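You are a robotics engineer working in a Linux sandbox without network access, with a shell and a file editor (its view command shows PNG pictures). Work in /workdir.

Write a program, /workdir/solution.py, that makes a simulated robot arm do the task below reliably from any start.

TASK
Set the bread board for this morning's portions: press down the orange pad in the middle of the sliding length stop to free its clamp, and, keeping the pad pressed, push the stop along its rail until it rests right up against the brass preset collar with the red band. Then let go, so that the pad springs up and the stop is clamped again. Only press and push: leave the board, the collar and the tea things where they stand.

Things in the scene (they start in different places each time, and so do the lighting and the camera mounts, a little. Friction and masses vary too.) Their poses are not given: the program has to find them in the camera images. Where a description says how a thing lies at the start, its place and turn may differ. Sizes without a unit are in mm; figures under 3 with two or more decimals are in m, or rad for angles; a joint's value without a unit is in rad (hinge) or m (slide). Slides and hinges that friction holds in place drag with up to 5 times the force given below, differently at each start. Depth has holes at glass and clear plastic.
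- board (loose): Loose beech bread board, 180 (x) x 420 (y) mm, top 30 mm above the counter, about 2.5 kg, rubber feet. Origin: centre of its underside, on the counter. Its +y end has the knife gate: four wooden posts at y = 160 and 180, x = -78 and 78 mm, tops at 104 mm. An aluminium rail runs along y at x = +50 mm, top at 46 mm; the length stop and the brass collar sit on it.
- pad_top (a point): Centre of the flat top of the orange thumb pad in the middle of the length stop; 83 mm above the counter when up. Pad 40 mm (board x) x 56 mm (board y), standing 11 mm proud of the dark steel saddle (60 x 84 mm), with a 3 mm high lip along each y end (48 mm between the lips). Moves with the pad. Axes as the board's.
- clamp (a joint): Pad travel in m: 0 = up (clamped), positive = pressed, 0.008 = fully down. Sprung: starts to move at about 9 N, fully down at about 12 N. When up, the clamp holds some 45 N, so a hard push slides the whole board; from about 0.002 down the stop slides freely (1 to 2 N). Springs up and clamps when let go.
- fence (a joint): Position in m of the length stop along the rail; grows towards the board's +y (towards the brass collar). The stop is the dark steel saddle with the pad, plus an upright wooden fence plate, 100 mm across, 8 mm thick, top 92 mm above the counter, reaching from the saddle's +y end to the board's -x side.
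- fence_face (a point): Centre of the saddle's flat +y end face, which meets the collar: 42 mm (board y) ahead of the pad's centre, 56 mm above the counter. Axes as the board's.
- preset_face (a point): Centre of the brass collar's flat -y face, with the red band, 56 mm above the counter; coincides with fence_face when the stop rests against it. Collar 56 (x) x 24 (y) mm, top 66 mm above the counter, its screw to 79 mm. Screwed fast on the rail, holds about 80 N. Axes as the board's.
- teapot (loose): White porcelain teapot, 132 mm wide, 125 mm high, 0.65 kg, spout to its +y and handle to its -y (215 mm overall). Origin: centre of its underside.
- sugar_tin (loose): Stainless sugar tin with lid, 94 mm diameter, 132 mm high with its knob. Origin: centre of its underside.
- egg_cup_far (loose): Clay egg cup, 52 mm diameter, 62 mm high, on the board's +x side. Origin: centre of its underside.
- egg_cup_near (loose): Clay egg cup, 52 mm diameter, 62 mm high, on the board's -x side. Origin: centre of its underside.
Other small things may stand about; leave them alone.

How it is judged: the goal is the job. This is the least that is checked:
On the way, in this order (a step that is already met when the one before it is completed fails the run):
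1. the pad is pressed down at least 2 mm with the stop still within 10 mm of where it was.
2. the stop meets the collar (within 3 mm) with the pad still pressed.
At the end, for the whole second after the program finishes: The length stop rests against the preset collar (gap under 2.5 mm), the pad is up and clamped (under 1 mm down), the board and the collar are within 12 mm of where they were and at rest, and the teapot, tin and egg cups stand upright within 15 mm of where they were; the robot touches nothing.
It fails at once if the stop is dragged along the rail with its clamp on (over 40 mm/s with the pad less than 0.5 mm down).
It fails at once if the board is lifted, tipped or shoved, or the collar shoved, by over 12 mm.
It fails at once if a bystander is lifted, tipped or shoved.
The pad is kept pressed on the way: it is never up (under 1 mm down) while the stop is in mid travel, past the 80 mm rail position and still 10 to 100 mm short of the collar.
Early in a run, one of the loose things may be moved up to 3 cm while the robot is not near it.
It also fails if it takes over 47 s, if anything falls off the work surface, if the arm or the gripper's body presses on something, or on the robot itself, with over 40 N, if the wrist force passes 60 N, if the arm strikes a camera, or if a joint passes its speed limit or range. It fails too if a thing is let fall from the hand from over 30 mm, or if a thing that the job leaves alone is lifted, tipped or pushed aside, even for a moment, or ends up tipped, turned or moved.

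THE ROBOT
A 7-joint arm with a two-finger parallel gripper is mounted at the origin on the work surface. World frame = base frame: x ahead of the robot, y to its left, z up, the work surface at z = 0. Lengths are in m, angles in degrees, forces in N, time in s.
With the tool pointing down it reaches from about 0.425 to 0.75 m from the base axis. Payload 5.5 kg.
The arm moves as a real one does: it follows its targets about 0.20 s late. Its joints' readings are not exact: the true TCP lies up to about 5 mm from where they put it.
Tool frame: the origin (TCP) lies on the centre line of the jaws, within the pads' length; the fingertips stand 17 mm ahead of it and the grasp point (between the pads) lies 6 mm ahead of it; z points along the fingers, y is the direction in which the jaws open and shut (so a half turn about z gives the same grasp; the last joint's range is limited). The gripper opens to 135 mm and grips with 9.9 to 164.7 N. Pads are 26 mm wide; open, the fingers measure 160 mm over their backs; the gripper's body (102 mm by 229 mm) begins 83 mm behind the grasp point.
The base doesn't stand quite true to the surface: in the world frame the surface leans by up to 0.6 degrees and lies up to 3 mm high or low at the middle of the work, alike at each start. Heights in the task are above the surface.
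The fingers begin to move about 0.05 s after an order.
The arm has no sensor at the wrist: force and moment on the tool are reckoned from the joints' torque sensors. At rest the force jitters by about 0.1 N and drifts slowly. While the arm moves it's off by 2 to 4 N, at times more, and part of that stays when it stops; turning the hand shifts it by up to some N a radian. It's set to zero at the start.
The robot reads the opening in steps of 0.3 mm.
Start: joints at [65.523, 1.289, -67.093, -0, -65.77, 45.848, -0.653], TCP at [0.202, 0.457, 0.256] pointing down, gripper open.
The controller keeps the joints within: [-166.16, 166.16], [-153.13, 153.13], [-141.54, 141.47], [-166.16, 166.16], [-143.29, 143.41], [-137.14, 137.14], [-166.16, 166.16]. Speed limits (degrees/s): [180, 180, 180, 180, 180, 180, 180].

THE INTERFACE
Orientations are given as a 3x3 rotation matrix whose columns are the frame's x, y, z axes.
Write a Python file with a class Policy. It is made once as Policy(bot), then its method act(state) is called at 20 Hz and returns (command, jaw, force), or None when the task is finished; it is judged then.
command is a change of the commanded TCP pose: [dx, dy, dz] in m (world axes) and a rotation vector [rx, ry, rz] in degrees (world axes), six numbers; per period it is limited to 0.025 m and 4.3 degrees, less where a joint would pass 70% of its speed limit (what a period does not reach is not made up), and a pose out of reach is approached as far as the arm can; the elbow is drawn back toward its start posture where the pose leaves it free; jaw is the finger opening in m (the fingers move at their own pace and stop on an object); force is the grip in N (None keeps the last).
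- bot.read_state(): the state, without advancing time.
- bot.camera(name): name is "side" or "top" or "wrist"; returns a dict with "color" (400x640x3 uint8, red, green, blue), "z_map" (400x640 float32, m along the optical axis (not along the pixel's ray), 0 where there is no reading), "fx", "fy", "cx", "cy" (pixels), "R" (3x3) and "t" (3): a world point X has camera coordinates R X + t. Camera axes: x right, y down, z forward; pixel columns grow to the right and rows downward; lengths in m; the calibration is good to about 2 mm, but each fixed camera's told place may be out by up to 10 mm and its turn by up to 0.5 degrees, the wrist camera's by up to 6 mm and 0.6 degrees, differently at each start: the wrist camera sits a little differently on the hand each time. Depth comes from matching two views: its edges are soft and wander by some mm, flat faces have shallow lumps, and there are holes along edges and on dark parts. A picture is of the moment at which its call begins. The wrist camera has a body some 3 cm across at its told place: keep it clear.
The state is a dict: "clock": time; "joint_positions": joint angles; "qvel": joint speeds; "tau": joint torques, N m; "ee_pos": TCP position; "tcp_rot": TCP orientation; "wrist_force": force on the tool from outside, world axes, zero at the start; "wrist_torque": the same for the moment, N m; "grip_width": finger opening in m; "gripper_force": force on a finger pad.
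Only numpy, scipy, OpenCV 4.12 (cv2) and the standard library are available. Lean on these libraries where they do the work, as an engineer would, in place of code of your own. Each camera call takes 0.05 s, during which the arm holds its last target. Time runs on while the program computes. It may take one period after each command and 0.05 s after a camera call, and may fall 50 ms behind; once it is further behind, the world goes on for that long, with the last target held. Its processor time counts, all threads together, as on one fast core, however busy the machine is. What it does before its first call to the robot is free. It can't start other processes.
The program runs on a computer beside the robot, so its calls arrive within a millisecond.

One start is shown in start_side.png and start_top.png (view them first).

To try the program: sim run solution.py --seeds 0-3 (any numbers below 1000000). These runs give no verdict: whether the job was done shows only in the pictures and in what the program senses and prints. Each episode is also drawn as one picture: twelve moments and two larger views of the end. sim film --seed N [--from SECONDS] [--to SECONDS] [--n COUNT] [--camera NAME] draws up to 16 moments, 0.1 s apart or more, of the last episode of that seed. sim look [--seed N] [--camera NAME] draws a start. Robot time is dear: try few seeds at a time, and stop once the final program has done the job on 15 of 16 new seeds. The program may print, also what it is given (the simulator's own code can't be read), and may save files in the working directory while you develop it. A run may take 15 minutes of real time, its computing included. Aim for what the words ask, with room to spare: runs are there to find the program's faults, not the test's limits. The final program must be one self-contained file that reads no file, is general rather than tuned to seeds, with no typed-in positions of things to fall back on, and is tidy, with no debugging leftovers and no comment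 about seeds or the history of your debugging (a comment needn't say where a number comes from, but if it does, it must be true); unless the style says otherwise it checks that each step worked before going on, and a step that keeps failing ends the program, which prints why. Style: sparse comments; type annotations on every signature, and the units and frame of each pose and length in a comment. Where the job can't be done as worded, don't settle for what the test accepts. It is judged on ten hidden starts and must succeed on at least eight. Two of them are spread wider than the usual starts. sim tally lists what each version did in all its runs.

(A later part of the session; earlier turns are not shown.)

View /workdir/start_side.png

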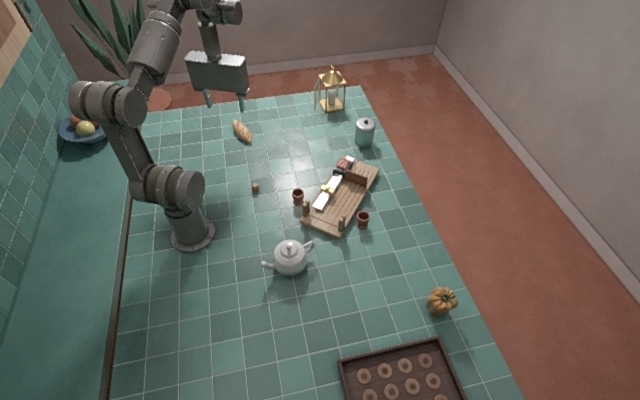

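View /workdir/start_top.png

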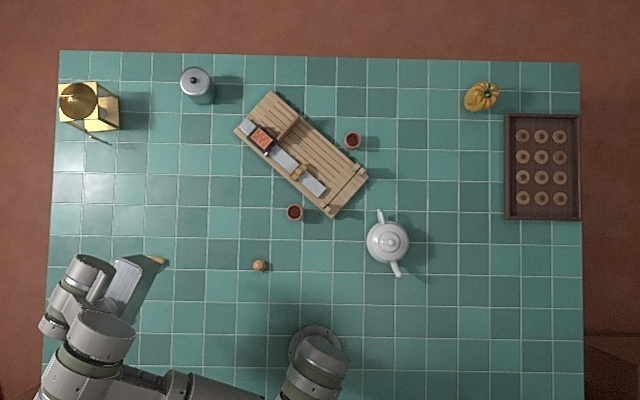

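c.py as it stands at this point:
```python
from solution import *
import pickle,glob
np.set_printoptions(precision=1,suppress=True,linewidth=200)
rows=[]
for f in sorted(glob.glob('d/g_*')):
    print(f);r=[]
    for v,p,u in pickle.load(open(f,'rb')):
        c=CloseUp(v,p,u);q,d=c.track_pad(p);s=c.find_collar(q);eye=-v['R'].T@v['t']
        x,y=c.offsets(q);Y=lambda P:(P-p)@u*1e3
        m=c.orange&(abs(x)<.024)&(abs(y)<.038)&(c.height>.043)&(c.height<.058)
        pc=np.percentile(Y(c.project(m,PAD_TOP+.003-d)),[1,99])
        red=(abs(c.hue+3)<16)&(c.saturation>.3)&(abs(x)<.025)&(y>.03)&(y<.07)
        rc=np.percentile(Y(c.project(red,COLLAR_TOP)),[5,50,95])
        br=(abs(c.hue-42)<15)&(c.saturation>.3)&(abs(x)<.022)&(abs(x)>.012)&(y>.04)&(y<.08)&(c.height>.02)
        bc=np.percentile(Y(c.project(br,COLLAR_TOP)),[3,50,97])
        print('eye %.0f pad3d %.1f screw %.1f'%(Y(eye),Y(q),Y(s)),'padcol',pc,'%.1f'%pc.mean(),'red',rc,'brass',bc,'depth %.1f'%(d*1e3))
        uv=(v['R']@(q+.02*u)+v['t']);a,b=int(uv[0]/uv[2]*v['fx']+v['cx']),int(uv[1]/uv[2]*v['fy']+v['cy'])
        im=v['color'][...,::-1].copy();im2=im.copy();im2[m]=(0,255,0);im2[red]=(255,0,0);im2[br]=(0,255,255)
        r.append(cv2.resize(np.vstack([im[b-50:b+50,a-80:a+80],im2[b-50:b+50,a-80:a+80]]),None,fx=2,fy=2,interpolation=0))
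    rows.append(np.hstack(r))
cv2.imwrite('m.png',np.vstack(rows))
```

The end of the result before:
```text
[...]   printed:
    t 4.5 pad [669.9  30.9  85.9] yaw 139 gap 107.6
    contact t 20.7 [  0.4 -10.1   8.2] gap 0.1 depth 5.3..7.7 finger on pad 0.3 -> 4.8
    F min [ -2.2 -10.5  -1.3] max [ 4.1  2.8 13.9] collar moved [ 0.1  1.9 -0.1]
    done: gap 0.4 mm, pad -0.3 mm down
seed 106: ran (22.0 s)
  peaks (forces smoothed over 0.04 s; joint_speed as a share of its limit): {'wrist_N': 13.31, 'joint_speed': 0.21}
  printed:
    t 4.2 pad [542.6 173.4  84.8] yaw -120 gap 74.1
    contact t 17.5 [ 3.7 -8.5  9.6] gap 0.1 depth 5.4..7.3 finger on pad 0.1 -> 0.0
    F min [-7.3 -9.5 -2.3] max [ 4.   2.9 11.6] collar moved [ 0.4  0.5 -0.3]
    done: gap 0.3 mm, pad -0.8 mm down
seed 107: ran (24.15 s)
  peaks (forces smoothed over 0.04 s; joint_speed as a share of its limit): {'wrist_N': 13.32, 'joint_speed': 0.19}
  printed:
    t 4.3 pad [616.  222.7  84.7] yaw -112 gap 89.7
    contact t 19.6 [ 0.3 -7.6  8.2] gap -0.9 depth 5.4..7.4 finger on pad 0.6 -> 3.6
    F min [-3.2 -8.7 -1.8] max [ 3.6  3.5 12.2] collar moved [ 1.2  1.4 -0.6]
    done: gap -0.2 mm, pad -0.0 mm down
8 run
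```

```bash
cd /workdir; cat > c.py <<'E'
from solution import *
import pickle,glob
np.set_printoptions(precision=2,suppress=True,linewidth=200)
for f in sorted(glob.glob('d/top_*')):
    v,p,u=pickle.load(open(f,'rb'));q,w=find_board(v)
    P=point_cloud(v);h,s=hue_saturation(v);m=np.linalg.norm(P-q,axis=-1)<.02
    out=[]
    for g in ([1,1,1],[.5,.5,.5],[1.4,1.4,1.4],[1.12,1,.85],[.88,1,1.15]):
        try:out.append(int(np.linalg.norm(find_board(dict(v,color=np.clip(v['color']*np.array(g),0,255).astype('u1')))[0]-q)*1e3))
        except Failure:out.append('X')
    print(f,(q-p)*1e3,'yawerr %.1f'%np.degrees(np.cross(u,w)[2]),'hue',np.percentile(h[m],[10,90]),'sat',np.percentile(s[m],[10,90]),out)
for f in sorted(glob.glob('d/g_*')):
    for v,p,u in pickle.load(open(f,'rb'))[::3]:
        out=[]
        for g in ([1,1,1],[.5,.5,.5],[1.4,1.4,1.4],[1.12,1,.85],[.88,1,1.15]):
            try:
                c=CloseUp(dict(v,color=np.clip(v['color']*np.array(g),0,255).astype('u1')),p,u);q,d=c.track_pad(p);out.append(round((c.find_collar(q)-q)@u*1e3-54,1))
            except Failure as e:out.append(str(e))
        print(*out)
r=[cv2.resize(cv2.imread(x),None,fx=2,fy=2,interpolation=cv2.INTER_CUBIC) for x in sorted(glob.glob('d/end*'))]
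cv2.imwrite('m.png',np.vstack([np.hstack(r[i:i+4]) for i in (0,4)]))
E
python3 c.py; cat solution.py
```

View /workdir/m.png

```text
d/top_446_-80.pkl [12.76  2.78  6.27] yawerr 0.4 hue [16.67 17.6 ] sat [0.38 0.53] [0, 0, 0, 4, 5]
d/top_501_-39.pkl [ -9.08   2.18 -18.19] yawerr 1.8 hue [18.08 19.12] sat [0.42 0.57] [0, 0, 0, 'X', 6]
d/top_540_153.pkl [ 2.02 10.   -0.57] yawerr -0.4 hue [20.32 21.03] sat [0.44 0.58] [0, 0, 0, 2, 3]
d/top_542_46.pkl [ -1.69 -22.07 -12.79] yawerr 1.6 hue [18.33 19.23] sat [0.39 0.52] [0, 0, 0, 2, 3]
d/top_543_173.pkl [  0.45 -11.39   3.4 ] yawerr 2.1 hue [15.98 16.89] sat [0.41 0.54] [0, 0, 0, 1, 7]
d/top_616_223.pkl [  5.04 -14.64 -12.08] yawerr 1.1 hue [19.49 20.65] sat [0.44 0.59] [0, 0, 0, 0, 3]
d/top_630_203.pkl [  0.38  -4.22 -14.07] yawerr -0.3 hue [16.96 17.88] sat [0.44 0.58] [0, 0, 0, 2, 2]
d/top_670_31.pkl [20.43  4.77 -6.19] yawerr -3.1 hue [16.   16.88] sat [0.45 0.59] [0, 0, 0, 5, 2]
-0.5 -0.5 -0.5 -0.3 -0.9
0.7 0.7 0.7 0.8 0.9
0.4 0.4 0.3 0.0 -0.4
1.2 1.2 1.2 0.9 2.6
"""Press the length stop's pad with the shut fingers, slide the stop to the collar and let go."""
from collections import deque
from typing import Any, Generator, Optional

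import cv2
import numpy as np
from scipy.spatial.transform import Rotation

Array = np.ndarray
Command = tuple[Array, float, float]
Steps = Generator[Command, None, Any]

UP = np.array([0.0, 0.0, 1.0])
PERIOD = 0.05       # s
GRIP = 40.0         # N, holds the fingers shut
FINGERTIP = 0.017   # m ahead of the TCP

# Lengths in m, along the board's axes.
BOARD_WIDTH, BOARD_LENGTH, BOARD_THICKNESS = 0.180, 0.420, 0.030
RAIL_X = 0.050
PAD_WIDTH, PAD_LENGTH, PAD_TRAVEL, LIP_HEIGHT = 0.040, 0.056, 0.008, 0.003
PAD_TO_FACE, FACE_TO_SCREW = 0.042, 0.012
# Heights in m above the board's top.
PAD_TOP, COLLAR_TOP, SCREW_TOP = 0.053, 0.036, 0.049

PRESS_DEPTH = 0.0055  # m of pad travel: well released, yet clear of the stiff bottom
CLOSED_GAP = 0.0018   # m along the rail, as the wrist camera sees it
FORCE_LIMIT = 35.0    # N
RETRY_UNTIL = 32.0    # s


class Failure(Exception):
    """A step did not work."""


def unit(v: Array) -> Array:
    return v / np.linalg.norm(v)


def point_cloud(view: dict) -> Array:
    """Each pixel's point (m, world frame), NaN where there is no depth."""
    z = np.where(view["z_map"] > 0, view["z_map"], np.nan)
    v, u = np.indices(z.shape, dtype=np.float32)
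    local = np.dstack([(u - view["cx"]) / view["fx"] * z, (v - view["cy"]) / view["fy"] * z, z])
    return (local - view["t"].astype(np.float32)) @ view["R"].astype(np.float32)


def blobs(mask: Array, close: int, trim: int, least: int) -> list[Array]:
    """The mask's regions of at least `least` pixels, largest first, after closing and opening."""
    image = cv2.morphologyEx(mask.astype(np.uint8), cv2.MORPH_CLOSE, np.ones((close, close)))
    image = cv2.morphologyEx(image, cv2.MORPH_OPEN, np.ones((trim, trim)))
    _, labels, stats, _ = cv2.connectedComponentsWithStats(image)
    areas = stats[1:, cv2.CC_STAT_AREA]
    return [labels == k + 1 for k in np.argsort(-areas) if areas[k] >= least]


def rectangle(points: Array) -> tuple[Array, Array, float, float]:
    """Centre (m, world xy), long axis (world), width and length (m) around points (m, world)."""
    centre, (a, b), angle = cv2.minAreaRect(np.ascontiguousarray(points[:, :2], np.float32))
    turn = np.radians(angle + (90 if b > a else 0))
    return np.array(centre), np.array([np.cos(turn), np.sin(turn), 0.0]), min(a, b), max(a, b)


def fit_plane(points: Array, bands: tuple[float, ...]) -> Array:
    """(a, b, c) of z = ax + by + c through the bulk of the points; points and bands in m, world."""
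    if len(points) < 200:
        raise Failure("too few depth readings to fit a surface")
    rows = np.c_[points[:, :2], np.ones(len(points))]
    plane = np.array([0.0, 0.0, np.median(points[:, 2])])
    for band in bands:
        near = np.abs(rows @ plane - points[:, 2]) < band
        plane = np.linalg.lstsq(rows[near], points[near, 2], rcond=None)[0]
    return plane


def height_above(points: Array, plane: Array) -> Array:
    """Height (m) of points (m, world frame) over a plane from fit_plane."""
    return points[..., 2] - points[..., :2] @ plane[:2] - plane[2]


def hue_saturation(view: dict) -> tuple[Array, Array]:
    """Hue in degrees either side of red, and saturation from 0 to 1."""
    hsv = cv2.cvtColor(view["color"].astype(np.float32) / 255, cv2.COLOR_RGB2HSV)
    return (hsv[..., 0] + 180) % 360 - 180, hsv[..., 1]


def find_board(view: dict) -> tuple[Array, Array]:
    """From the top camera: the rough pad centre (m, world frame) and the board's +y (world)."""
    points = point_cloud(view)
    x, y, z = np.moveaxis(points, -1, 0)
    counter = (x > 0.2) & (x < 0.95) & (np.abs(y) < 0.6) & (np.abs(z) < 0.2)
    height = height_above(points, fit_plane(points[counter][::5], (0.02, 0.012, 0.01)))
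    hue, saturation = hue_saturation(view)
    tiles = np.abs(hue) > 90
    raised = counter & (height > 0.012) & (height < 0.11) & ~(tiles & (saturation > 0.2))
    orange = (np.abs(height - BOARD_THICKNESS - PAD_TOP) < 0.025) & (np.abs(hue - 15) < 15)
    orange &= saturation > 0.3
    pads = [np.nanmedian(points[patch], axis=0) for patch in blobs(orange & counter, 3, 7, 80)]
    for blob in blobs(raised, 5, 17, 2000):
        centre, along, width, length = rectangle(points[blob & counter])
        if abs(width - BOARD_WIDTH) > 0.05 or abs(length - BOARD_LENGTH) > 0.06:
            continue
        for pad in pads:
            side = (pad[:2] - centre) @ np.cross(along, UP)[:2]
            ahead = np.sign(side) * (pad[:2] - centre) @ along[:2]
            if abs(abs(side) - RAIL_X) < 0.025 and -BOARD_LENGTH / 2 < ahead < 0.1:
                return pad, along * np.sign(side)
    raise Failure("the top camera shows no board with an orange pad")


def middle(values: Array) -> float:
    return float(np.percentile(values, [2, 98]).mean())


class CloseUp:
    """A wrist view of the board, given a rough pad centre (m) and the board's +y (world frame)."""

    def __init__(self, view: dict, pad: Array, along: Array) -> None:
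        self.view, self.along = view, along
        self.points = point_cloud(view)
        self.hue, self.saturation = hue_saturation(view)
        x, y = self.offsets(pad)
        wood = (x > -0.17) & (x < 0.07) & (np.abs(y) < 0.3) & (np.abs(self.hue - 28) < 20)
        wood &= np.abs(self.points[..., 2] - BOARD_THICKNESS) < 0.016
        self.plane = fit_plane(self.points[wood][::5], (0.006, 0.003, 0.002))
        self.height = height_above(self.points, self.plane)
        self.orange = (np.abs(self.hue - 15) < 17) & (self.saturation > 0.3)

    def offsets(self, origin: Array) -> tuple[Array, Array]:
        """Each pixel's x and y (m, board axes) from an origin (m, world frame)."""
        relative = self.points - origin.astype(np.float32)
        return relative @ np.cross(self.along, UP), relative @ self.along

    def project(self, mask: Array, height: float) -> Array:
        """Where the pixels' rays cross the level `height` (m) over the board; m, world frame."""
        view = self.view
        v, u = np.nonzero(mask)
        rays = np.c_[(u - view["cx"]) / view["fx"], (v - view["cy"]) / view["fy"], np.ones(len(u))]
        rays = rays @ view["R"]
        eye = -view["R"].T @ view["t"]
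        slope = rays[:, 2] - rays[:, :2] @ self.plane[:2]
        return eye + rays * ((height - height_above(eye, self.plane)) / slope)[:, None]

    def find_pad(self, rough: Array) -> Array:
        """Centre of the top of the pad, up and in full view; both m, world frame."""
        x, y = self.offsets(rough)
        mask = self.orange & (np.hypot(x, y) < 0.1) & (np.abs(self.height - PAD_TOP) < 0.006)
        for patch in blobs(mask, 5, 11, 400):
            top = self.project(patch, PAD_TOP)
            centre, _, width, length = rectangle(top)
            if abs(width - PAD_WIDTH) < 0.008 and abs(length - PAD_LENGTH) < 0.009:
                return np.array([*centre, top[:, 2].mean()])
        raise Failure("the wrist camera shows no pad")

    def find_collar(self, pad: Array) -> Array:
        """Centre of the screw on the red-banded collar ahead of the pad; both m, world frame."""
        x, y = self.offsets(pad)
        ahead = (np.abs(x) < 0.02 + 0.1 * y) & (y > PAD_TO_FACE + 0.003) & (y < 0.33)
        mask = ahead & (np.abs(self.height - SCREW_TOP) < 0.004)
        red = (np.abs(self.hue + 3) < 16) & (self.saturation > 0.3)
        red &= np.abs(self.height - COLLAR_TOP) < 0.005
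        for patch in blobs(mask, 3, 5, 60):
            top = self.project(patch, SCREW_TOP)
            screw = top.mean(axis=0)
            band = np.linalg.norm(self.points[red] - screw, axis=1) < 0.035
            if rectangle(top)[3] < 0.028 and band.sum() > 25:
                return screw
        raise Failure("the wrist camera shows no collar on the rail")

    def track_pad(self, rough: Array) -> tuple[Array, float]:
        """Centre (m, world frame) and travel (m) of a partly hidden pad near `rough` (m, world)."""
        x, y = self.offsets(rough)
        mask = self.orange & (np.abs(x) < 0.026) & (np.abs(y) < 0.038)
        mask &= (self.height > PAD_TOP - PAD_TRAVEL - 0.002) & (self.height < PAD_TOP + 0.005)
        if mask.sum() < 200:
            raise Failure("the wrist camera has lost the pad")
        between_lips = mask & (np.abs(y - middle(y[mask])) < PAD_LENGTH / 2 - 0.006)
        level = float(np.median(self.height[between_lips]))
        # Depth is soft at edges, so the ends come from the lips' outline in colour.
        centre = middle((self.project(mask, level + LIP_HEIGHT) - rough) @ self.along)
        return rough + centre * self.along, PAD_TOP - level

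    def finger_offset(self, tcp: Array, turn: Array) -> float:
        """Where this camera sees the shut fingers' middle: m along tool y, from the TCP (world)."""
        x, y, z = np.moveaxis((self.points - tcp) @ turn, -1, 0)
        fingers = (np.abs(x) < 0.03) & (np.abs(y) < 0.03) & (z > -0.025) & (z < 0.005)
        if fingers.sum() < 100:
            raise Failure("the wrist camera shows no shut fingers")
        return middle(y[fingers & (np.abs(x - np.median(x[fingers])) < 0.0015)])


class Policy:
    def __init__(self, bot: Any) -> None:
        self.bot = bot
        self.state = bot.read_state()
        # Poses in the world frame, lengths in m.
        self.target = self.tcp.copy()                # commanded TCP position
        self.turn = self.state["tcp_rot"].copy()     # commanded TCP orientation
        self.pad = np.zeros(3)                       # centre of the pad's top
        self.screw = np.zeros(3)                     # centre of the collar's screw
        self.along = np.zeros(3)                     # the board's +y
        self.seen_from = np.zeros(3)                 # TCP when the pad was last seen
        self.depth = 0.0                             # pad travel when last seen
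        self.press_z = 0.0                           # TCP height that gives PRESS_DEPTH
        self.finger_shift = np.zeros(3)              # the wrist camera's error along the jaws
        self.tare = np.zeros(3)                      # N, the force reading out of contact
        self.climb = 0.0                             # m/s, the TCP's upward speed
        self.touching = False
        self.steps = self.run()

    def act(self, state: dict) -> Optional[Command]:
        self.climb = (state["ee_pos"][2] - self.tcp[2]) / PERIOD
        self.state = state
        return next(self.steps, None)

    @property
    def tcp(self) -> Array:
        """m, world frame."""
        return self.state["ee_pos"]

    @property
    def force(self) -> Array:
        """N, world frame."""
        return self.state["wrist_force"] - self.tare

    @property
    def gap(self) -> float:
        """From saddle to collar, m along the rail, when the pad was last seen."""
        return float((self.screw - self.pad) @ self.along) - PAD_TO_FACE - FACE_TO_SCREW

    def step(self, shift: Array, spin: Optional[Array] = None) -> Command:
        """One period's command: shift in m and spin as a rotation vector in degrees, world axes."""
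        self.target = self.target + shift
        return np.r_[shift, np.zeros(3) if spin is None else spin], 0.0, GRIP

    def move(self, position: Array, turn: Array) -> Steps:
        """Glide through free space to a TCP position (m) and orientation, world frame."""
        shift = position - self.target
        spin = Rotation.from_matrix(turn @ self.turn.T).as_rotvec(degrees=True)
        seconds = max(0.5 + np.linalg.norm(shift) / 0.25, np.linalg.norm(spin) / 40)
        phase = np.linspace(0, 1, int(seconds / PERIOD) + 1)
        for share in np.diff(phase ** 2 * (3 - 2 * phase)):
            yield self.step(shift * share, spin * share)
        self.turn = turn
        for _ in range(8):
            yield self.step(np.zeros(3))

    def hand_turn(self) -> Array:
        """Tool pointing down, jaws along the rail, camera on the base's side; world frame."""
        x = np.cross(self.along, UP)
        x *= -np.sign(x @ self.pad)
        return np.column_stack([x, np.cross(-UP, x), -UP])

    def view_from(self, ahead: float, height: float) -> Generator[Command, None, CloseUp]:
        """Look from `ahead` of the pad (m, board +y) with the TCP at `height` (m, world z)."""
        turn = self.hand_turn()
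        position = self.pad + ahead * self.along - 0.025 * turn[:, 0]
        yield from self.move(np.r_[position[:2], height], turn)
        return CloseUp(self.bot.camera("wrist"), self.pad, self.along)

    def find_roughly(self) -> Steps:
        for tries_left in (2, 1, 0):
            yield self.step(np.zeros(3))
            try:
                self.pad, self.along = find_board(self.bot.camera("top"))
                return
            except Failure:
                if not tries_left:
                    raise

    def survey(self) -> Steps:
        """Measure pad, collar and rail until two views agree, as the board may have been moved."""
        height, before, trouble = 0.22, None, "the board does not stay in place"
        for _ in range(5):
            view = yield from self.view_from(0.07, height)
            try:
                self.pad = view.find_pad(self.pad)
                self.screw = view.find_collar(self.pad)
                offset = view.finger_offset(self.tcp, self.state["tcp_rot"])
            except Failure as failure:
                trouble = str(failure)
                continue
            self.along = unit((self.screw - self.pad) * [1, 1, 0])
            self.finger_shift = offset * self.turn[:, 1]
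            if before is not None and np.linalg.norm(self.pad - before) < 0.005:
                return
            height, before = 0.17, self.pad
        raise Failure(trouble)

    def watch(self) -> None:
        """Update the pad's place and travel, and the gap, with the fingers on the pad."""
        rough = self.pad + self.along * ((self.tcp - self.seen_from) @ self.along)
        view = CloseUp(self.bot.camera("wrist"), rough, self.along)
        self.pad, self.depth = view.track_pad(rough)
        self.seen_from = self.tcp.copy()
        self.press_z = self.tcp[2] + self.depth - PRESS_DEPTH
        if self.gap < 0.06:
            self.screw = view.find_collar(self.pad)

    def ride(self, speed: float) -> Command:
        """Advance at `speed` (m/s along the rail), holding the pad's depth and yielding sideways."""
        if np.linalg.norm(self.force) > FORCE_LIMIT:
            raise Failure(f"the force on the fingers passed {FORCE_LIMIT:.0f} N")
        across = np.cross(self.along, UP)
        side_force = self.force @ across
        sideways = 0.0004 * (side_force - np.clip(side_force, -2.0, 2.0))
        # Joint friction leaves the arm some mm off its target in contact, so servo on the reading.
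        rise = 3.0 * (self.press_z - self.tcp[2]) - 0.5 * self.climb
        rise += 0.0005 * max(self.force[2] - 15.0, 0.0)
        velocity = speed * self.along + sideways * across + np.clip(rise, -0.006, 0.012) * UP
        return self.step(velocity * PERIOD)

    def touch(self) -> Steps:
        """Lower the fingertips onto the middle of the pad."""
        contact = self.pad - self.finger_shift + FINGERTIP * UP
        yield from self.move(contact + 0.016 * UP, self.hand_turn())
        if np.linalg.norm((self.tcp - contact)[:2]) > 0.004:
            raise Failure("the pad is out of reach")
        self.touching = True
        readings = []
        while len(readings) < 10 or self.force[2] < 4.0:
            if self.tcp[2] < contact[2] - 0.013 or len(readings) > 100:
                raise Failure("the fingers did not meet the pad")
            yield self.step(-0.008 * PERIOD * UP)
            readings.append(self.state["wrist_force"])
            self.tare = np.median(readings, axis=0)
        self.seen_from = self.tcp.copy()

    def press(self) -> Steps:
        for _ in range(8):
            self.watch()
            if self.depth > PRESS_DEPTH - 0.001:
                return
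            for _ in range(10):
                yield self.ride(0.0)
        raise Failure("the pad does not go down")

    def slide(self) -> Steps:
        """Push until the collar is both seen and felt to have stopped the saddle."""
        drag: deque[float] = deque(maxlen=40)
        speed, misses = 0.0, 0
        tcp_end = screw_end = np.inf  # where each should be when the gap shuts; m along the rail
        for tick in range(int(22.0 / PERIOD)):
            if tick % 10 == 9:
                try:
                    self.watch()
                    misses = 0
                except Failure:
                    misses += 1
                    if misses > 3:
                        raise
                if np.isinf(tcp_end) and self.gap < 0.004:
                    tcp_end = self.seen_from @ self.along + self.gap
                    screw_end = self.screw @ self.along
            remaining = self.gap - (self.tcp - self.seen_from) @ self.along
            drag.append(-self.force @ self.along)
            rise = np.mean(list(drag)[-2:]) - np.median(drag)
            felt = (rise > 5.0 and remaining < CLOSED_GAP) or (rise > 10.0 and remaining < 0.005)
            # The force may barely rise if the fingers slip on the pad or the board gives way.
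            slipping = self.gap < CLOSED_GAP and self.tcp @ self.along > tcp_end + 0.004
            giving_way = self.screw @ self.along > screw_end + 0.0025
            if felt or slipping or giving_way:
                return
            speed = min(speed + 0.01 * PERIOD, np.clip(remaining - 0.007, 0.004, 0.03))
            if self.depth < 0.003:
                speed = 0.0
            yield self.ride(speed)
        raise Failure("the stop did not reach the collar")

    def release(self) -> Steps:
        """Lean on the collar until the clamp is back on, then take the fingers clear."""
        start = self.tcp.copy()
        for _ in range(40):
            if self.tcp[2] - start[2] > PRESS_DEPTH - 0.002:
                break
            yield self.step(0.015 * PERIOD * UP)
        lead = (self.target - self.tcp) * [1, 1, 0]
        for _ in range(4):
            yield self.step(0.03 * PERIOD * UP - lead / 4)
        yield from self.move(np.r_[self.target[:2], start[2] + 0.05], self.turn)
        self.touching = False

    def inspect(self) -> Steps:
        """Measure the pad's travel and the gap with the hand clear."""
        for tries_left in (2, 1, 0):
            view = yield from self.view_from(0.045, 0.16)
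            try:
                self.pad, self.depth = view.track_pad(view.find_pad(self.pad))
                self.screw = view.find_collar(self.pad)
                return
            except Failure:
                if not tries_left:
                    raise

    def set_stop(self) -> Steps:
        yield from self.find_roughly()
        yield from self.survey()
        for _ in range(3):
            yield from self.touch()
            yield from self.press()
            yield from self.slide()
            yield from self.release()
            yield from self.inspect()
            if self.gap < CLOSED_GAP and self.depth < 0.001:
                print(f"done: gap {self.gap * 1e3:.1f} mm, pad {self.depth * 1e3:.1f} mm down")
                return
            if self.state["clock"] > RETRY_UNTIL:
                break
        raise Failure(f"gap {self.gap * 1e3:.1f} mm and pad {self.depth * 1e3:.1f} mm down at the end")

    def run(self) -> Steps:
        try:
            yield from self.set_stop()
        except Failure as failure:
            print(f"stopped: {failure}")
            if self.touching:
                yield from self.release()
```

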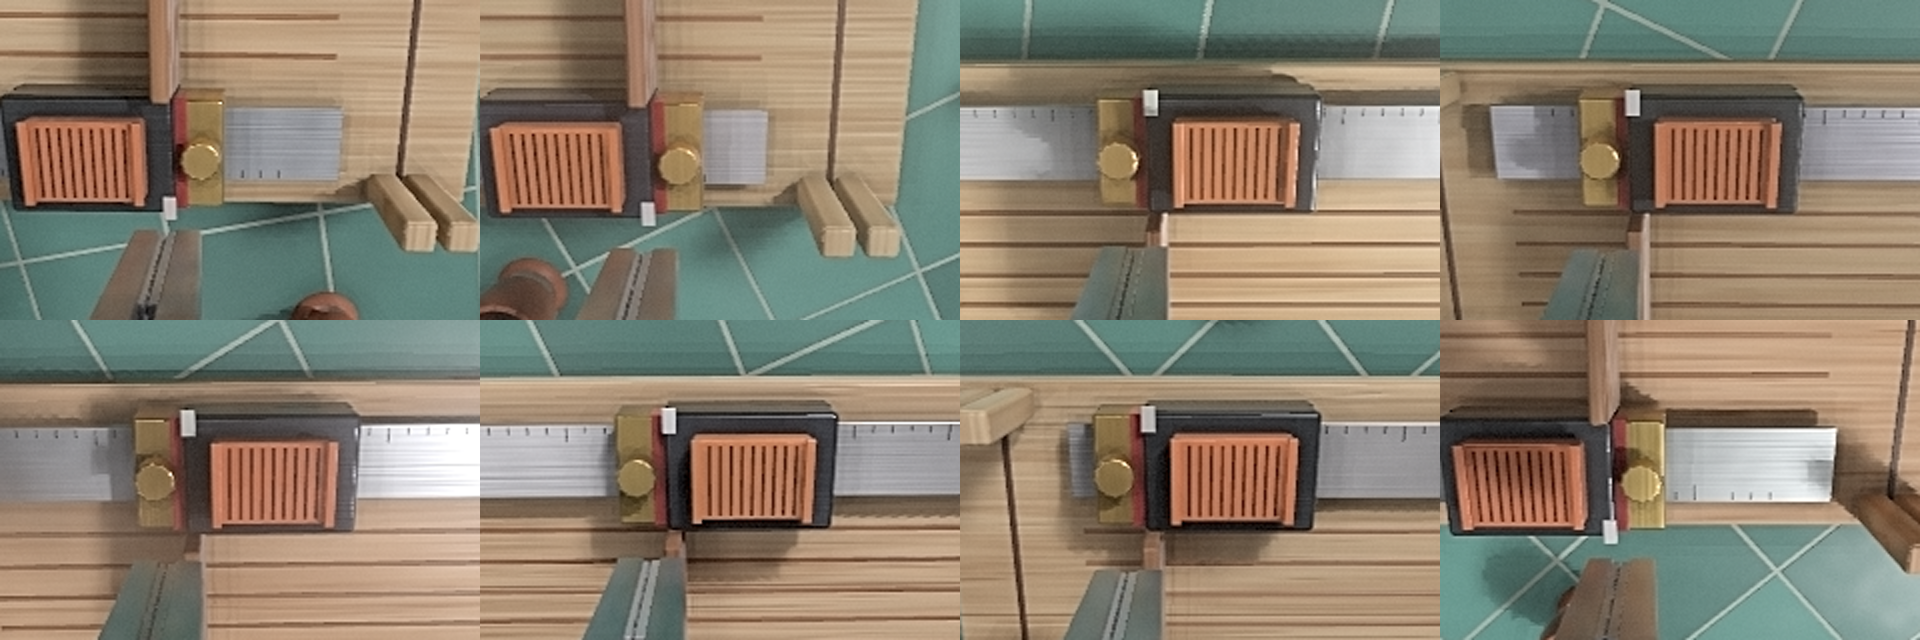

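```bash
cd /workdir; python3 - <<'E'
s=open('solution.py').read()
old=s[s.index("    orange = (np.abs(height - BOARD_THICKNESS"):s.index('    raise Failure("the top camera')]
s=s.replace(old,'''    orange = (np.abs(height - BOARD_THICKNESS - PAD_TOP) < 0.025) & (np.abs(hue - 15) < 15)
    orange &= saturation > 0.3
    for blob in blobs(raised, 5, 17, 2000):
        centre, axis, width, length = rectangle(points[blob & counter])
        if abs(width - BOARD_WIDTH) > 0.05 or abs(length - BOARD_LENGTH) > 0.06:
            continue
        relative = points - [*centre, 0.0]
        pads = []
        for along in (axis, -axis):
            side, ahead = relative @ np.cross(along, UP), relative @ along
            rail = (np.abs(side - RAIL_X) < 0.03) & (ahead > -BOARD_LENGTH / 2) & (ahead < 0.1)
            pads += [(patch, along) for patch in blobs(orange & rail, 3, 7, 80)]
        if pads:
            patch, along = max(pads, key=lambda found: found[0].sum())
            return np.nanmedian(points[patch], axis=0), along
''')
s=s.replace('''        for tries_left in (2, 1, 0):
            yield self.step(np.zeros(3))
            try:
                self.pad, self.along = find_board(self.bot.camera("top"))
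                return
            except Failure:
                if not tries_left:
                    raise
''','''        for tries_left in (3, 2, 1, 0):
            try:
                self.pad, self.along = find_board(self.bot.camera("top"))
                return
            except Failure:
                if not tries_left:
                    raise
            yield from self.move(self.target, self.turn)
''')
s=s.replace("# Joint friction leaves the arm some mm off its target in contact, so servo on the reading.","# In contact the arm stays some mm off its target, so servo on the measured height.")
s=s.replace('''                if np.isinf(tcp_end) and self.gap < 0.004:''','''                if not misses and np.isinf(tcp_end) and self.gap < 0.004:''')
s=s.replace('''        raise Failure(f"gap {self.gap * 1e3:.1f} mm and pad {self.depth * 1e3:.1f} mm down at the end")''','''        raise Failure(f"not set: {outcome}")''').replace('''            if self.gap < CLOSED_GAP and self.depth < 0.001:
                print(f"done: gap {self.gap * 1e3:.1f} mm, pad {self.depth * 1e3:.1f} mm down")''','''            outcome = f"gap {self.gap * 1e3:.1f} mm, pad {self.depth * 1e3:.1f} mm down"
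            if self.gap < CLOSED_GAP and self.depth < 0.001:
                print(f"done: {outcome}")''')
s=s.replace("            patch, along = max(pads, key=lambda found: found[0].sum())\n","            patch, along = pads[np.argmax([found.sum() for found, _ in pads])]\n")
open('solution.py','w').write(s)
E
python3 c.py | head -8; sim run solution.py --seeds 2000-2007 | grep -v printed
```

```text
d/top_446_-80.pkl [12.88  2.71  6.38] yawerr 0.4 hue [16.67 17.6 ] sat [0.38 0.53] [0, 0, 0, 3, 5]
d/top_501_-39.pkl [ -9.08   2.18 -18.19] yawerr 1.8 hue [18.08 19.12] sat [0.42 0.57] [0, 0, 0, 'X', 6]
d/top_540_153.pkl [ 2.07 10.07 -0.54] yawerr -0.4 hue [20.32 21.03] sat [0.44 0.58] [0, 0, 0, 2, 3]
d/top_542_46.pkl [ -3.19 -22.57 -12.14] yawerr 1.6 hue [18.33 19.23] sat [0.4  0.52] [0, 0, 1, 2, 4]
d/top_543_173.pkl [  0.35 -10.16   3.85] yawerr 2.1 hue [15.95 16.93] sat [0.39 0.54] [0, 0, 0, 2, 8]
d/top_616_223.pkl [  3.93 -16.32 -11.73] yawerr 1.1 hue [19.49 20.65] sat [0.44 0.59] [0, 0, 0, 1, 4]
d/top_630_203.pkl [ -0.23  -2.75 -13.88] yawerr -0.3 hue [16.54 17.83] sat [0.39 0.58] [0, 0, 0, 2, 2]
d/top_670_31.pkl [19.65  4.77 -6.06] yawerr -3.1 hue [16.  16.9] sat [0.45 0.59] [0, 0, 0, 4, 2]
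seed 2000: ran (25.35 s)
  peaks (forces smoothed over 0.04 s; joint_speed as a share of its limit): {'wrist_N': 13.92, 'joint_speed': 0.22}
    done: gap 0.4 mm, pad -0.3 mm down
seed 2001: ran (24.55 s)
  peaks (forces smoothed over 0.04 s; joint_speed as a share of its limit): {'wrist_N': 14.21, 'joint_speed': 0.19}
    done: gap -0.3 mm, pad -0.4 mm down
seed 2002: ran (23.8 s)
  peaks (forces smoothed over 0.04 s; joint_speed as a share of its limit): {'wrist_N': 13.85, 'joint_speed': 0.19}
    done: gap 0.0 mm, pad -0.6 mm down
seed 2003: ran (21.1 s)
  peaks (forces smoothed over 0.04 s; joint_speed as a share of its limit): {'wrist_N': 13.99, 'joint_speed': 0.2}
    done: gap 0.4 mm, pad -0.5 mm down
seed 2004: ran (22.4 s)
  peaks (forces smoothed over 0.04 s; joint_speed as a share of its limit): {'wrist_N': 14.2, 'joint_speed': 0.21}
    done: gap 0.4 mm, pad -0.9 mm down
seed 2005: ran (25.7 s)
  peaks (forces smoothed over 0.04 s; joint_speed as a share of its limit): {'wrist_N': 13.94, 'joint_speed': 0.19}
    done: gap -0.4 mm, pad -0.7 mm down
seed 2006: ran (27.8 s)
  peaks (forces smoothed over 0.04 s; joint_speed as a share of its limit): {'wrist_N': 13.96, 'joint_speed': 0.2}
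    done: gap 0.6 mm, pad -0.5 mm down
seed 2007: ran (25.25 s)
  peaks (forces smoothed over 0.04 s; joint_speed as a share of its limit): {'wrist_N': 13.82, 'joint_speed': 0.23}
    done: gap 0.5 mm, pad -0.4 mm down
seed 2000 drawn, picture: /workdir/pics/film_39_2000.png
seed 2001 drawn, picture: /workdir/pics/film_39_2001.png
seed 2002 drawn, picture: /workdir/pics/film_39_2002.png
seed 2003 drawn, picture: /workdir/pics/film_39_2003.png
seed 2004 drawn, picture: /workdir/pics/film_39_2004.png
seed 2005 drawn, picture: /workdir/pics/film_39_2005.png
seed 2006 drawn, picture: /workdir/pics/film_39_2006.png
seed 2007 drawn, picture: /workdir/pics/film_39_2007.png
8 run
```

```bash
cd /workdir; cat > e.py <<'E'
from solution import *
import pickle,glob
R=[]
for f in sorted(glob.glob('d/top_*')):
  v,p,u=pickle.load(open(f,'rb'));o=[]
  for g in ([1,1,1],[1.12,1,.85]):
    view=dict(v,color=np.clip(v['color']*np.array(g),0,255).astype('u1'))
    points = point_cloud(view);x, y, z = np.moveaxis(points, -1, 0)
    counter = (x > 0.2) & (x < 0.95) & (np.abs(y) < 0.6) & (np.abs(z) < 0.2)
    height = height_above(points, fit_plane(points[counter][::5], (0.02, 0.012, 0.01)))
    hue, saturation = hue_saturation(view)
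    for th in (.012,.017):
      raised = counter & (height > th) & (height < 0.11) & ~((abs(hue)>90) & (saturation > 0.2))
      b=blobs(raised,5,17,2000);o.append(np.round(np.array(rectangle(points[b[0]&counter])[2:])*1e3))
      if '501' in f:R.append(np.dstack([raised,b[0],b[0]]).astype('u1')*255)
  print(f,*o)
cv2.imwrite('m.png',np.vstack([np.hstack(R[:2]),np.hstack(R[2:])]))
E
python3 e.py
```

View /workdir/m.png

```text
d/top_446_-80.pkl [198. 435.] [193. 428.] [198. 441.] [193. 430.]
d/top_501_-39.pkl [213. 439.] [196. 432.] [230. 448.] [207. 436.]
d/top_540_153.pkl [192. 432.] [186. 427.] [192. 436.] [187. 428.]
d/top_542_46.pkl [209. 452.] [200. 446.] [210. 452.] [203. 446.]
d/top_543_173.pkl [201. 435.] [194. 423.] [214. 438.] [197. 427.]
d/top_616_223.pkl [203. 439.] [196. 433.] [209. 440.] [196. 433.]
d/top_630_203.pkl [205. 436.] [194. 434.] [205. 443.] [199. 434.]
d/top_670_31.pkl [206. 435.] [193. 432.] [208. 435.] [200. 434.]
```

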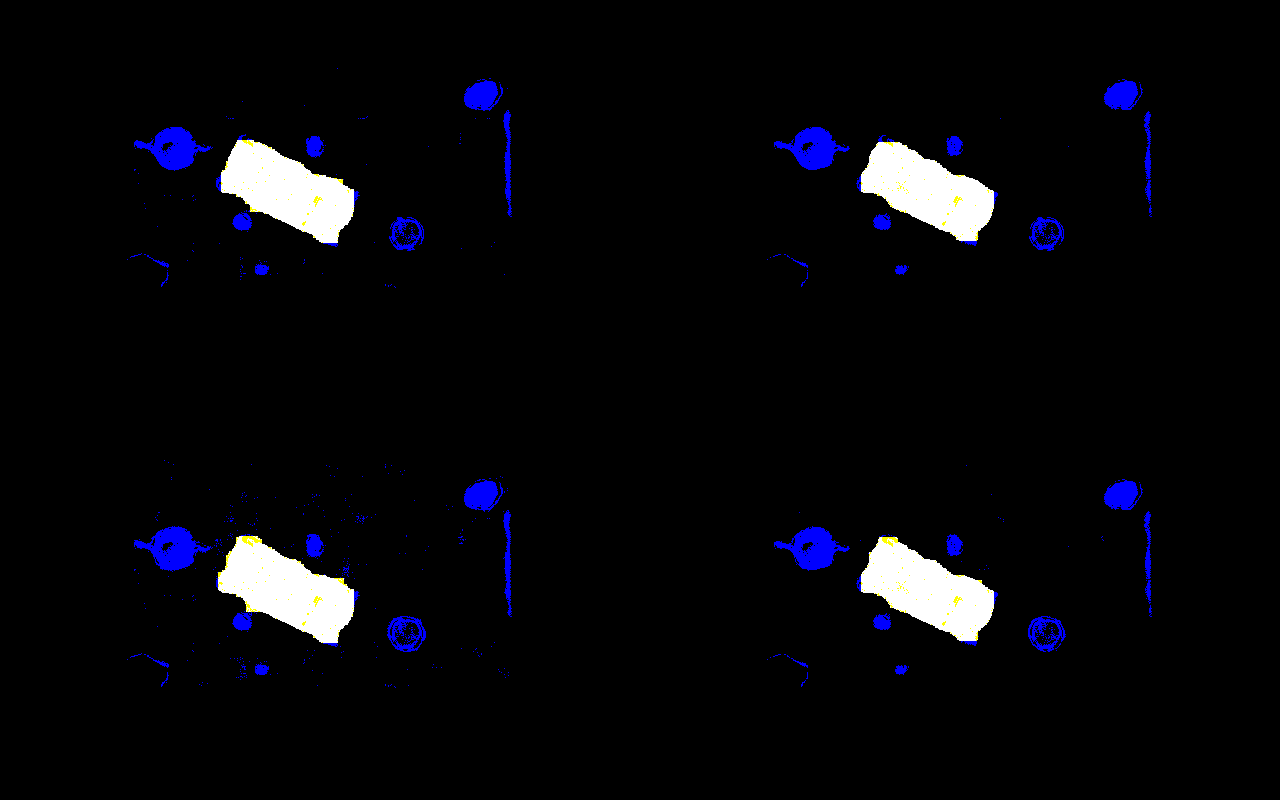

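```bash
cd /workdir; sed -i 's/(height > 0.012) \& (height < 0.11)/(height > 0.017) \& (height < 0.11)/; s/BOARD_WIDTH) > 0.05 or abs(length - BOARD_LENGTH) > 0.06/BOARD_WIDTH) > 0.06 or abs(length - BOARD_LENGTH) > 0.08/' solution.py; python3 c.py | head -8; sim run solution.py --seeds 3000-3007 | grep -v printed; sim run solution.py --seeds 3008-3015 | grep -v printed
```

```text
d/top_446_-80.pkl [12.83  2.78  6.33] yawerr -0.3 hue [16.67 17.6 ] sat [0.38 0.52] [0, 0, 0, 3, 5]
d/top_501_-39.pkl [ -9.08   2.18 -18.19] yawerr -0.4 hue [18.08 19.12] sat [0.42 0.57] [0, 0, 0, 4, 6]
d/top_540_153.pkl [ 2.02 10.   -0.57] yawerr -0.3 hue [20.32 21.03] sat [0.44 0.58] [0, 0, 0, 3, 3]
d/top_542_46.pkl [ -1.76 -22.3  -12.67] yawerr 1.1 hue [18.33 19.23] sat [0.4  0.52] [0, 0, 0, 2, 3]
d/top_543_173.pkl [  0.45 -11.39   3.4 ] yawerr 1.5 hue [15.98 16.89] sat [0.41 0.54] [0, 1, 0, 1, 7]
d/top_616_223.pkl [  3.93 -16.32 -11.73] yawerr 1.4 hue [19.49 20.65] sat [0.44 0.59] [0, 0, 0, 1, 4]
d/top_630_203.pkl [  0.38  -4.22 -14.07] yawerr -0.1 hue [16.96 17.88] sat [0.44 0.58] [0, 0, 0, 3, 2]
d/top_670_31.pkl [21.51  4.77 -6.09] yawerr -1.9 hue [16.18 16.92] sat [0.45 0.59] [0, 0, 0, 3, 1]
seed 3000: ran (23.3 s)
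  peaks (forces smoothed over 0.04 s; joint_speed as a share of its limit): {'wrist_N': 13.68, 'joint_speed': 0.18}
    done: gap 0.5 mm, pad -0.9 mm down
seed 3001: ran (26.75 s)
  peaks (forces smoothed over 0.04 s; joint_speed as a share of its limit): {'wrist_N': 14.0, 'joint_speed': 0.19}
    done: gap 0.3 mm, pad -0.6 mm down
seed 3002: ran (27.05 s)
  peaks (forces smoothed over 0.04 s; joint_speed as a share of its limit): {'wrist_N': 13.59, 'joint_speed': 0.22}
    done: gap -0.5 mm, pad -0.9 mm down
seed 3003: ran (25.35 s)
  peaks (forces smoothed over 0.04 s; joint_speed as a share of its limit): {'wrist_N': 13.17, 'joint_speed': 0.22}
    done: gap -0.0 mm, pad -0.6 mm down
seed 3004: ran (23.85 s)
  peaks (forces smoothed over 0.04 s; joint_speed as a share of its limit): {'wrist_N': 13.83, 'joint_speed': 0.2}
    done: gap 0.1 mm, pad -0.6 mm down
seed 3005: ran (25.85 s)
  peaks (forces smoothed over 0.04 s; joint_speed as a share of its limit): {'wrist_N': 14.31, 'joint_speed': 0.22}
    done: gap -1.0 mm, pad -0.2 mm down
seed 3006: ran (24.45 s)
  peaks (forces smoothed over 0.04 s; joint_speed as a share of its limit): {'wrist_N': 14.18, 'joint_speed': 0.22}
    done: gap 0.4 mm, pad -0.7 mm down
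seed 3007: ran (25.25 s)
  peaks (forces smoothed over 0.04 s; joint_speed as a share of its limit): {'wrist_N': 13.58, 'joint_speed': 0.22}
    done: gap 0.9 mm, pad -0.4 mm down
seed 3000 drawn, picture: /workdir/pics/film_47_3000.png
seed 3001 drawn, picture: /workdir/pics/film_47_3001.png
seed 3002 drawn, picture: /workdir/pics/film_47_3002.png
seed 3003 drawn, picture: /workdir/pics/film_47_3003.png
seed 3004 drawn, picture: /workdir/pics/film_47_3004.png
seed 3005 drawn, picture: /workdir/pics/film_47_3005.png
seed 3006 drawn, picture: /workdir/pics/film_47_3006.png
seed 3007 drawn, picture: /workdir/pics/film_47_3007.png
8 run
seed 3008: ran (25.6 s)
  peaks (forces smoothed over 0.04 s; joint_speed as a share of its limit): {'wrist_N': 13.58, 'joint_speed': 0.17}
    done: gap -0.5 mm, pad -0.8 mm down
seed 3009: ran (26.1 s)
  peaks (forces smoothed over 0.04 s; joint_speed as a share of its limit): {'wrist_N': 16.71, 'joint_speed': 0.18}
    done: gap 0.6 mm, pad -0.8 mm down
seed 3010: ran (24.5 s)
  peaks (forces smoothed over 0.04 s; joint_speed as a share of its limit): {'wrist_N': 13.51, 'joint_speed': 0.22}
    done: gap 0.5 mm, pad -0.7 mm down
seed 3011: ran (23.1 s)
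  peaks (forces smoothed over 0.04 s; joint_speed as a share of its limit): {'wrist_N': 13.94, 'joint_speed': 0.2}
    done: gap -0.4 mm, pad -0.4 mm down
seed 3012: ran (25.0 s)
  peaks (forces smoothed over 0.04 s; joint_speed as a share of its limit): {'wrist_N': 13.29, 'joint_speed': 0.22}
    done: gap -0.1 mm, pad -0.6 mm down
seed 3013: ran (23.35 s)
  peaks (forces smoothed over 0.04 s; joint_speed as a share of its limit): {'wrist_N': 13.5, 'joint_speed': 0.24}
    done: gap -0.2 mm, pad -0.2 mm down
seed 3014: ran (27.3 s)
  peaks (forces smoothed over 0.04 s; joint_speed as a share of its limit): {'wrist_N': 13.47, 'joint_speed': 0.23}
    done: gap 0.4 mm, pad -0.6 mm down
seed 3015: ran (25.6 s)
  peaks (forces smoothed over 0.04 s; joint_speed as a share of its limit): {'wrist_N': 13.94, 'joint_speed': 0.21}
    done: gap 0.2 mm, pad -0.8 mm down
seed 3008 drawn, picture: /workdir/pics/film_55_3008.png
seed 3009 drawn, picture: /workdir/pics/film_55_3009.png
seed 3010 drawn, picture: /workdir/pics/film_55_3010.png
seed 3011 drawn, picture: /workdir/pics/film_55_3011.png
seed 3012 drawn, picture: /workdir/pics/film_55_3012.png
seed 3013 drawn, picture: /workdir/pics/film_55_3013.png
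seed 3014 drawn, picture: /workdir/pics/film_55_3014.png
seed 3015 drawn, picture: /workdir/pics/film_55_3015.png
8 run
```

```bash
cd /workdir; python3 -c "
import cv2,glob,numpy as np
f=sorted(glob.glob('pics/film_47_3*')+glob.glob('pics/film_55_3*'))
r=[cv2.resize(cv2.imread(x)[675:1010,:600],(480,268)) for x in f]
cv2.imwrite('m.png',np.vstack([np.hstack(r[i:i+4]) for i in (0,4,8,12)]))"; sim tally; grep -n "dbg\|seed\|open(" solution.py
```

View /workdir/m.png

View /workdir/pics/film_55_3009.png

```text
version 1, probe.py: 3 runs, on seeds 0-2; peak wrist force 0 N, highest fall 0 mm, largest shift of a thing to be left alone 1 mm
version 2, probe.py: 4 runs, on seeds 0-3; peak wrist force 1 N, highest fall 0 mm, largest shift of a thing to be left alone 1 mm
version 3, exp.py: 2 runs, on seeds 0-1; peak wrist force 62 N, highest fall 0 mm, largest shift of a thing to be left alone 1 mm
version 4, exp.py: 2 runs, on seeds 0-1; peak wrist force 47 N, highest fall 0 mm, largest shift of a thing to be left alone 1 mm
version 5, dbg.py: 2 runs, on seeds 0-1; peak wrist force 26 N, highest fall 0 mm, largest shift of a thing to be left alone 1 mm
version 6, dbg.py: 6 runs, on seeds 2-7; peak wrist force 14 N, highest fall 0 mm, largest shift of a thing to be left alone 0 mm
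version 7, exp.py: 2 runs, on seeds 0,4; peak wrist force 14 N, highest fall 0 mm, largest shift of a thing to be left alone 1 mm
version 8, exp.py: 2 runs, on seeds 3-4; peak wrist force 22 N, highest fall 0 mm, largest shift of a thing to be left alone 5 mm
version 9, dbg.py: 8 runs, on seeds 100-107; peak wrist force 14 N, highest fall 0 mm, largest shift of a thing to be left alone 0 mm
version 10, solution.py: 8 runs, on seeds 2000-2007; peak wrist force 14 N, highest fall 0 mm, largest shift of a thing to be left alone 1 mm
version 11, solution.py as it stands: 16 runs, on seeds 3000-3015; peak wrist force 17 N, highest fall 0 mm, largest shift of a thing to be left alone 1 mm
```

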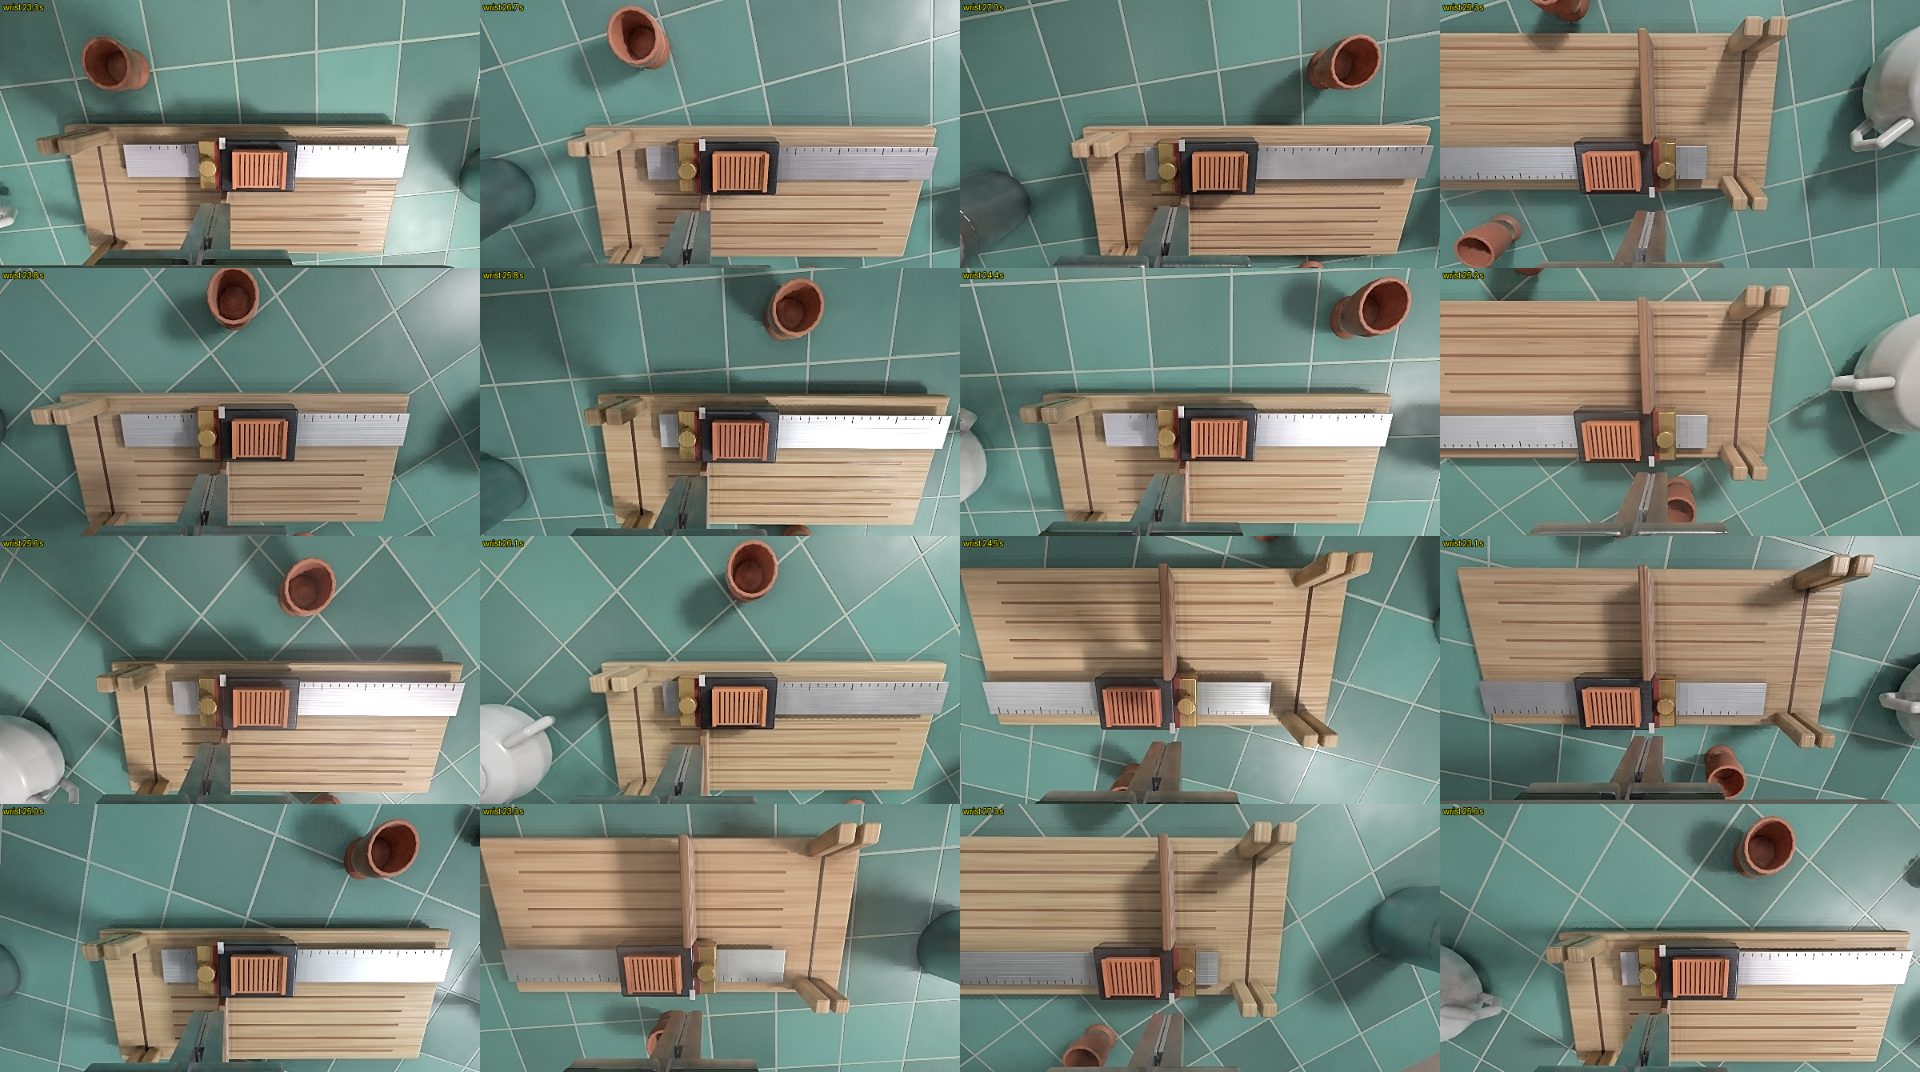

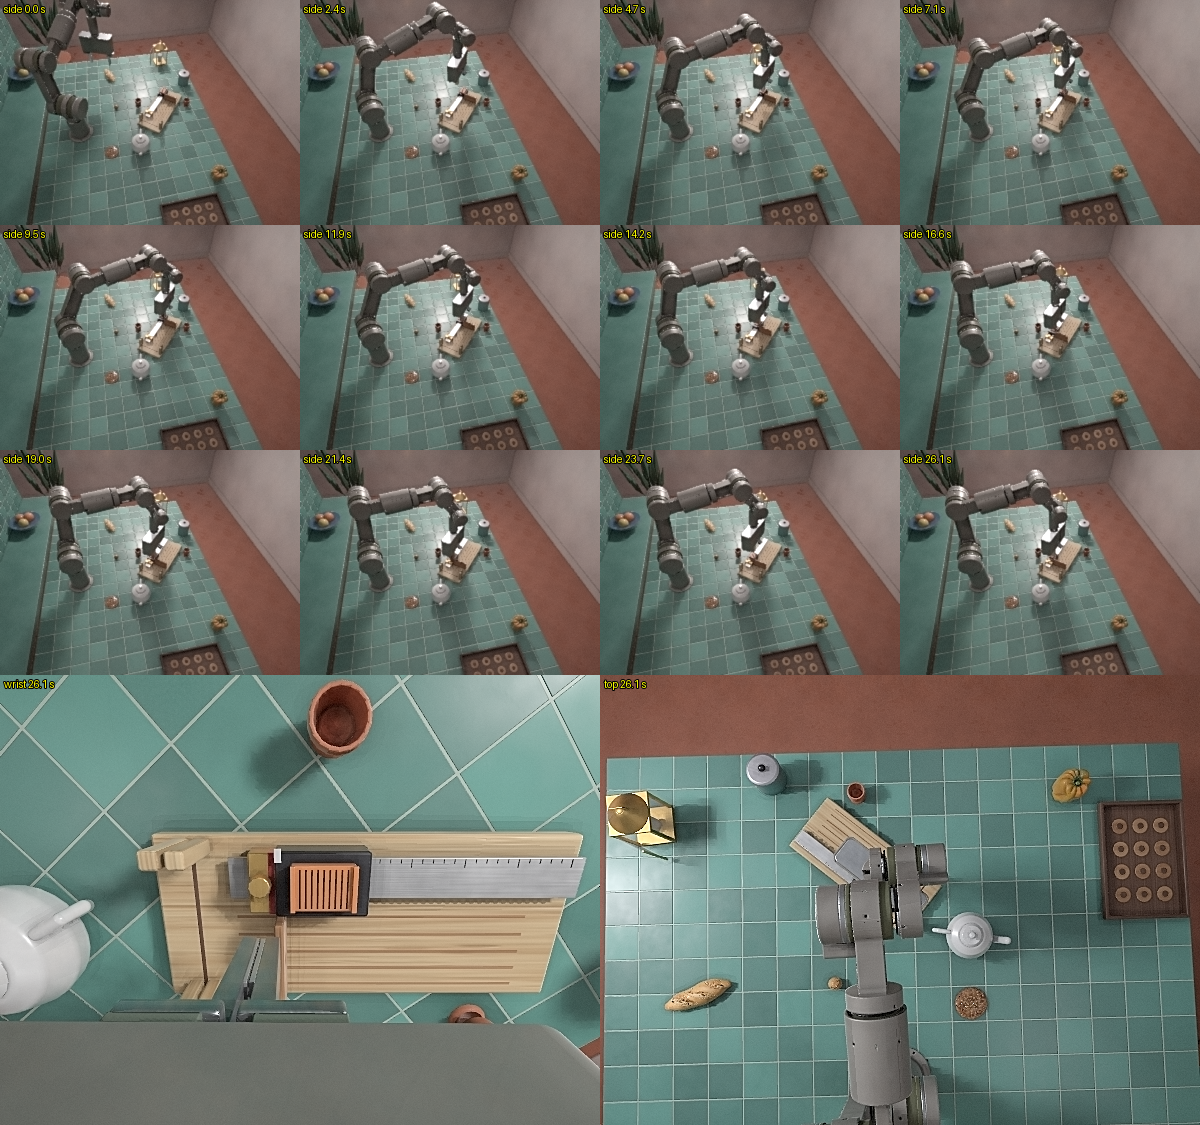

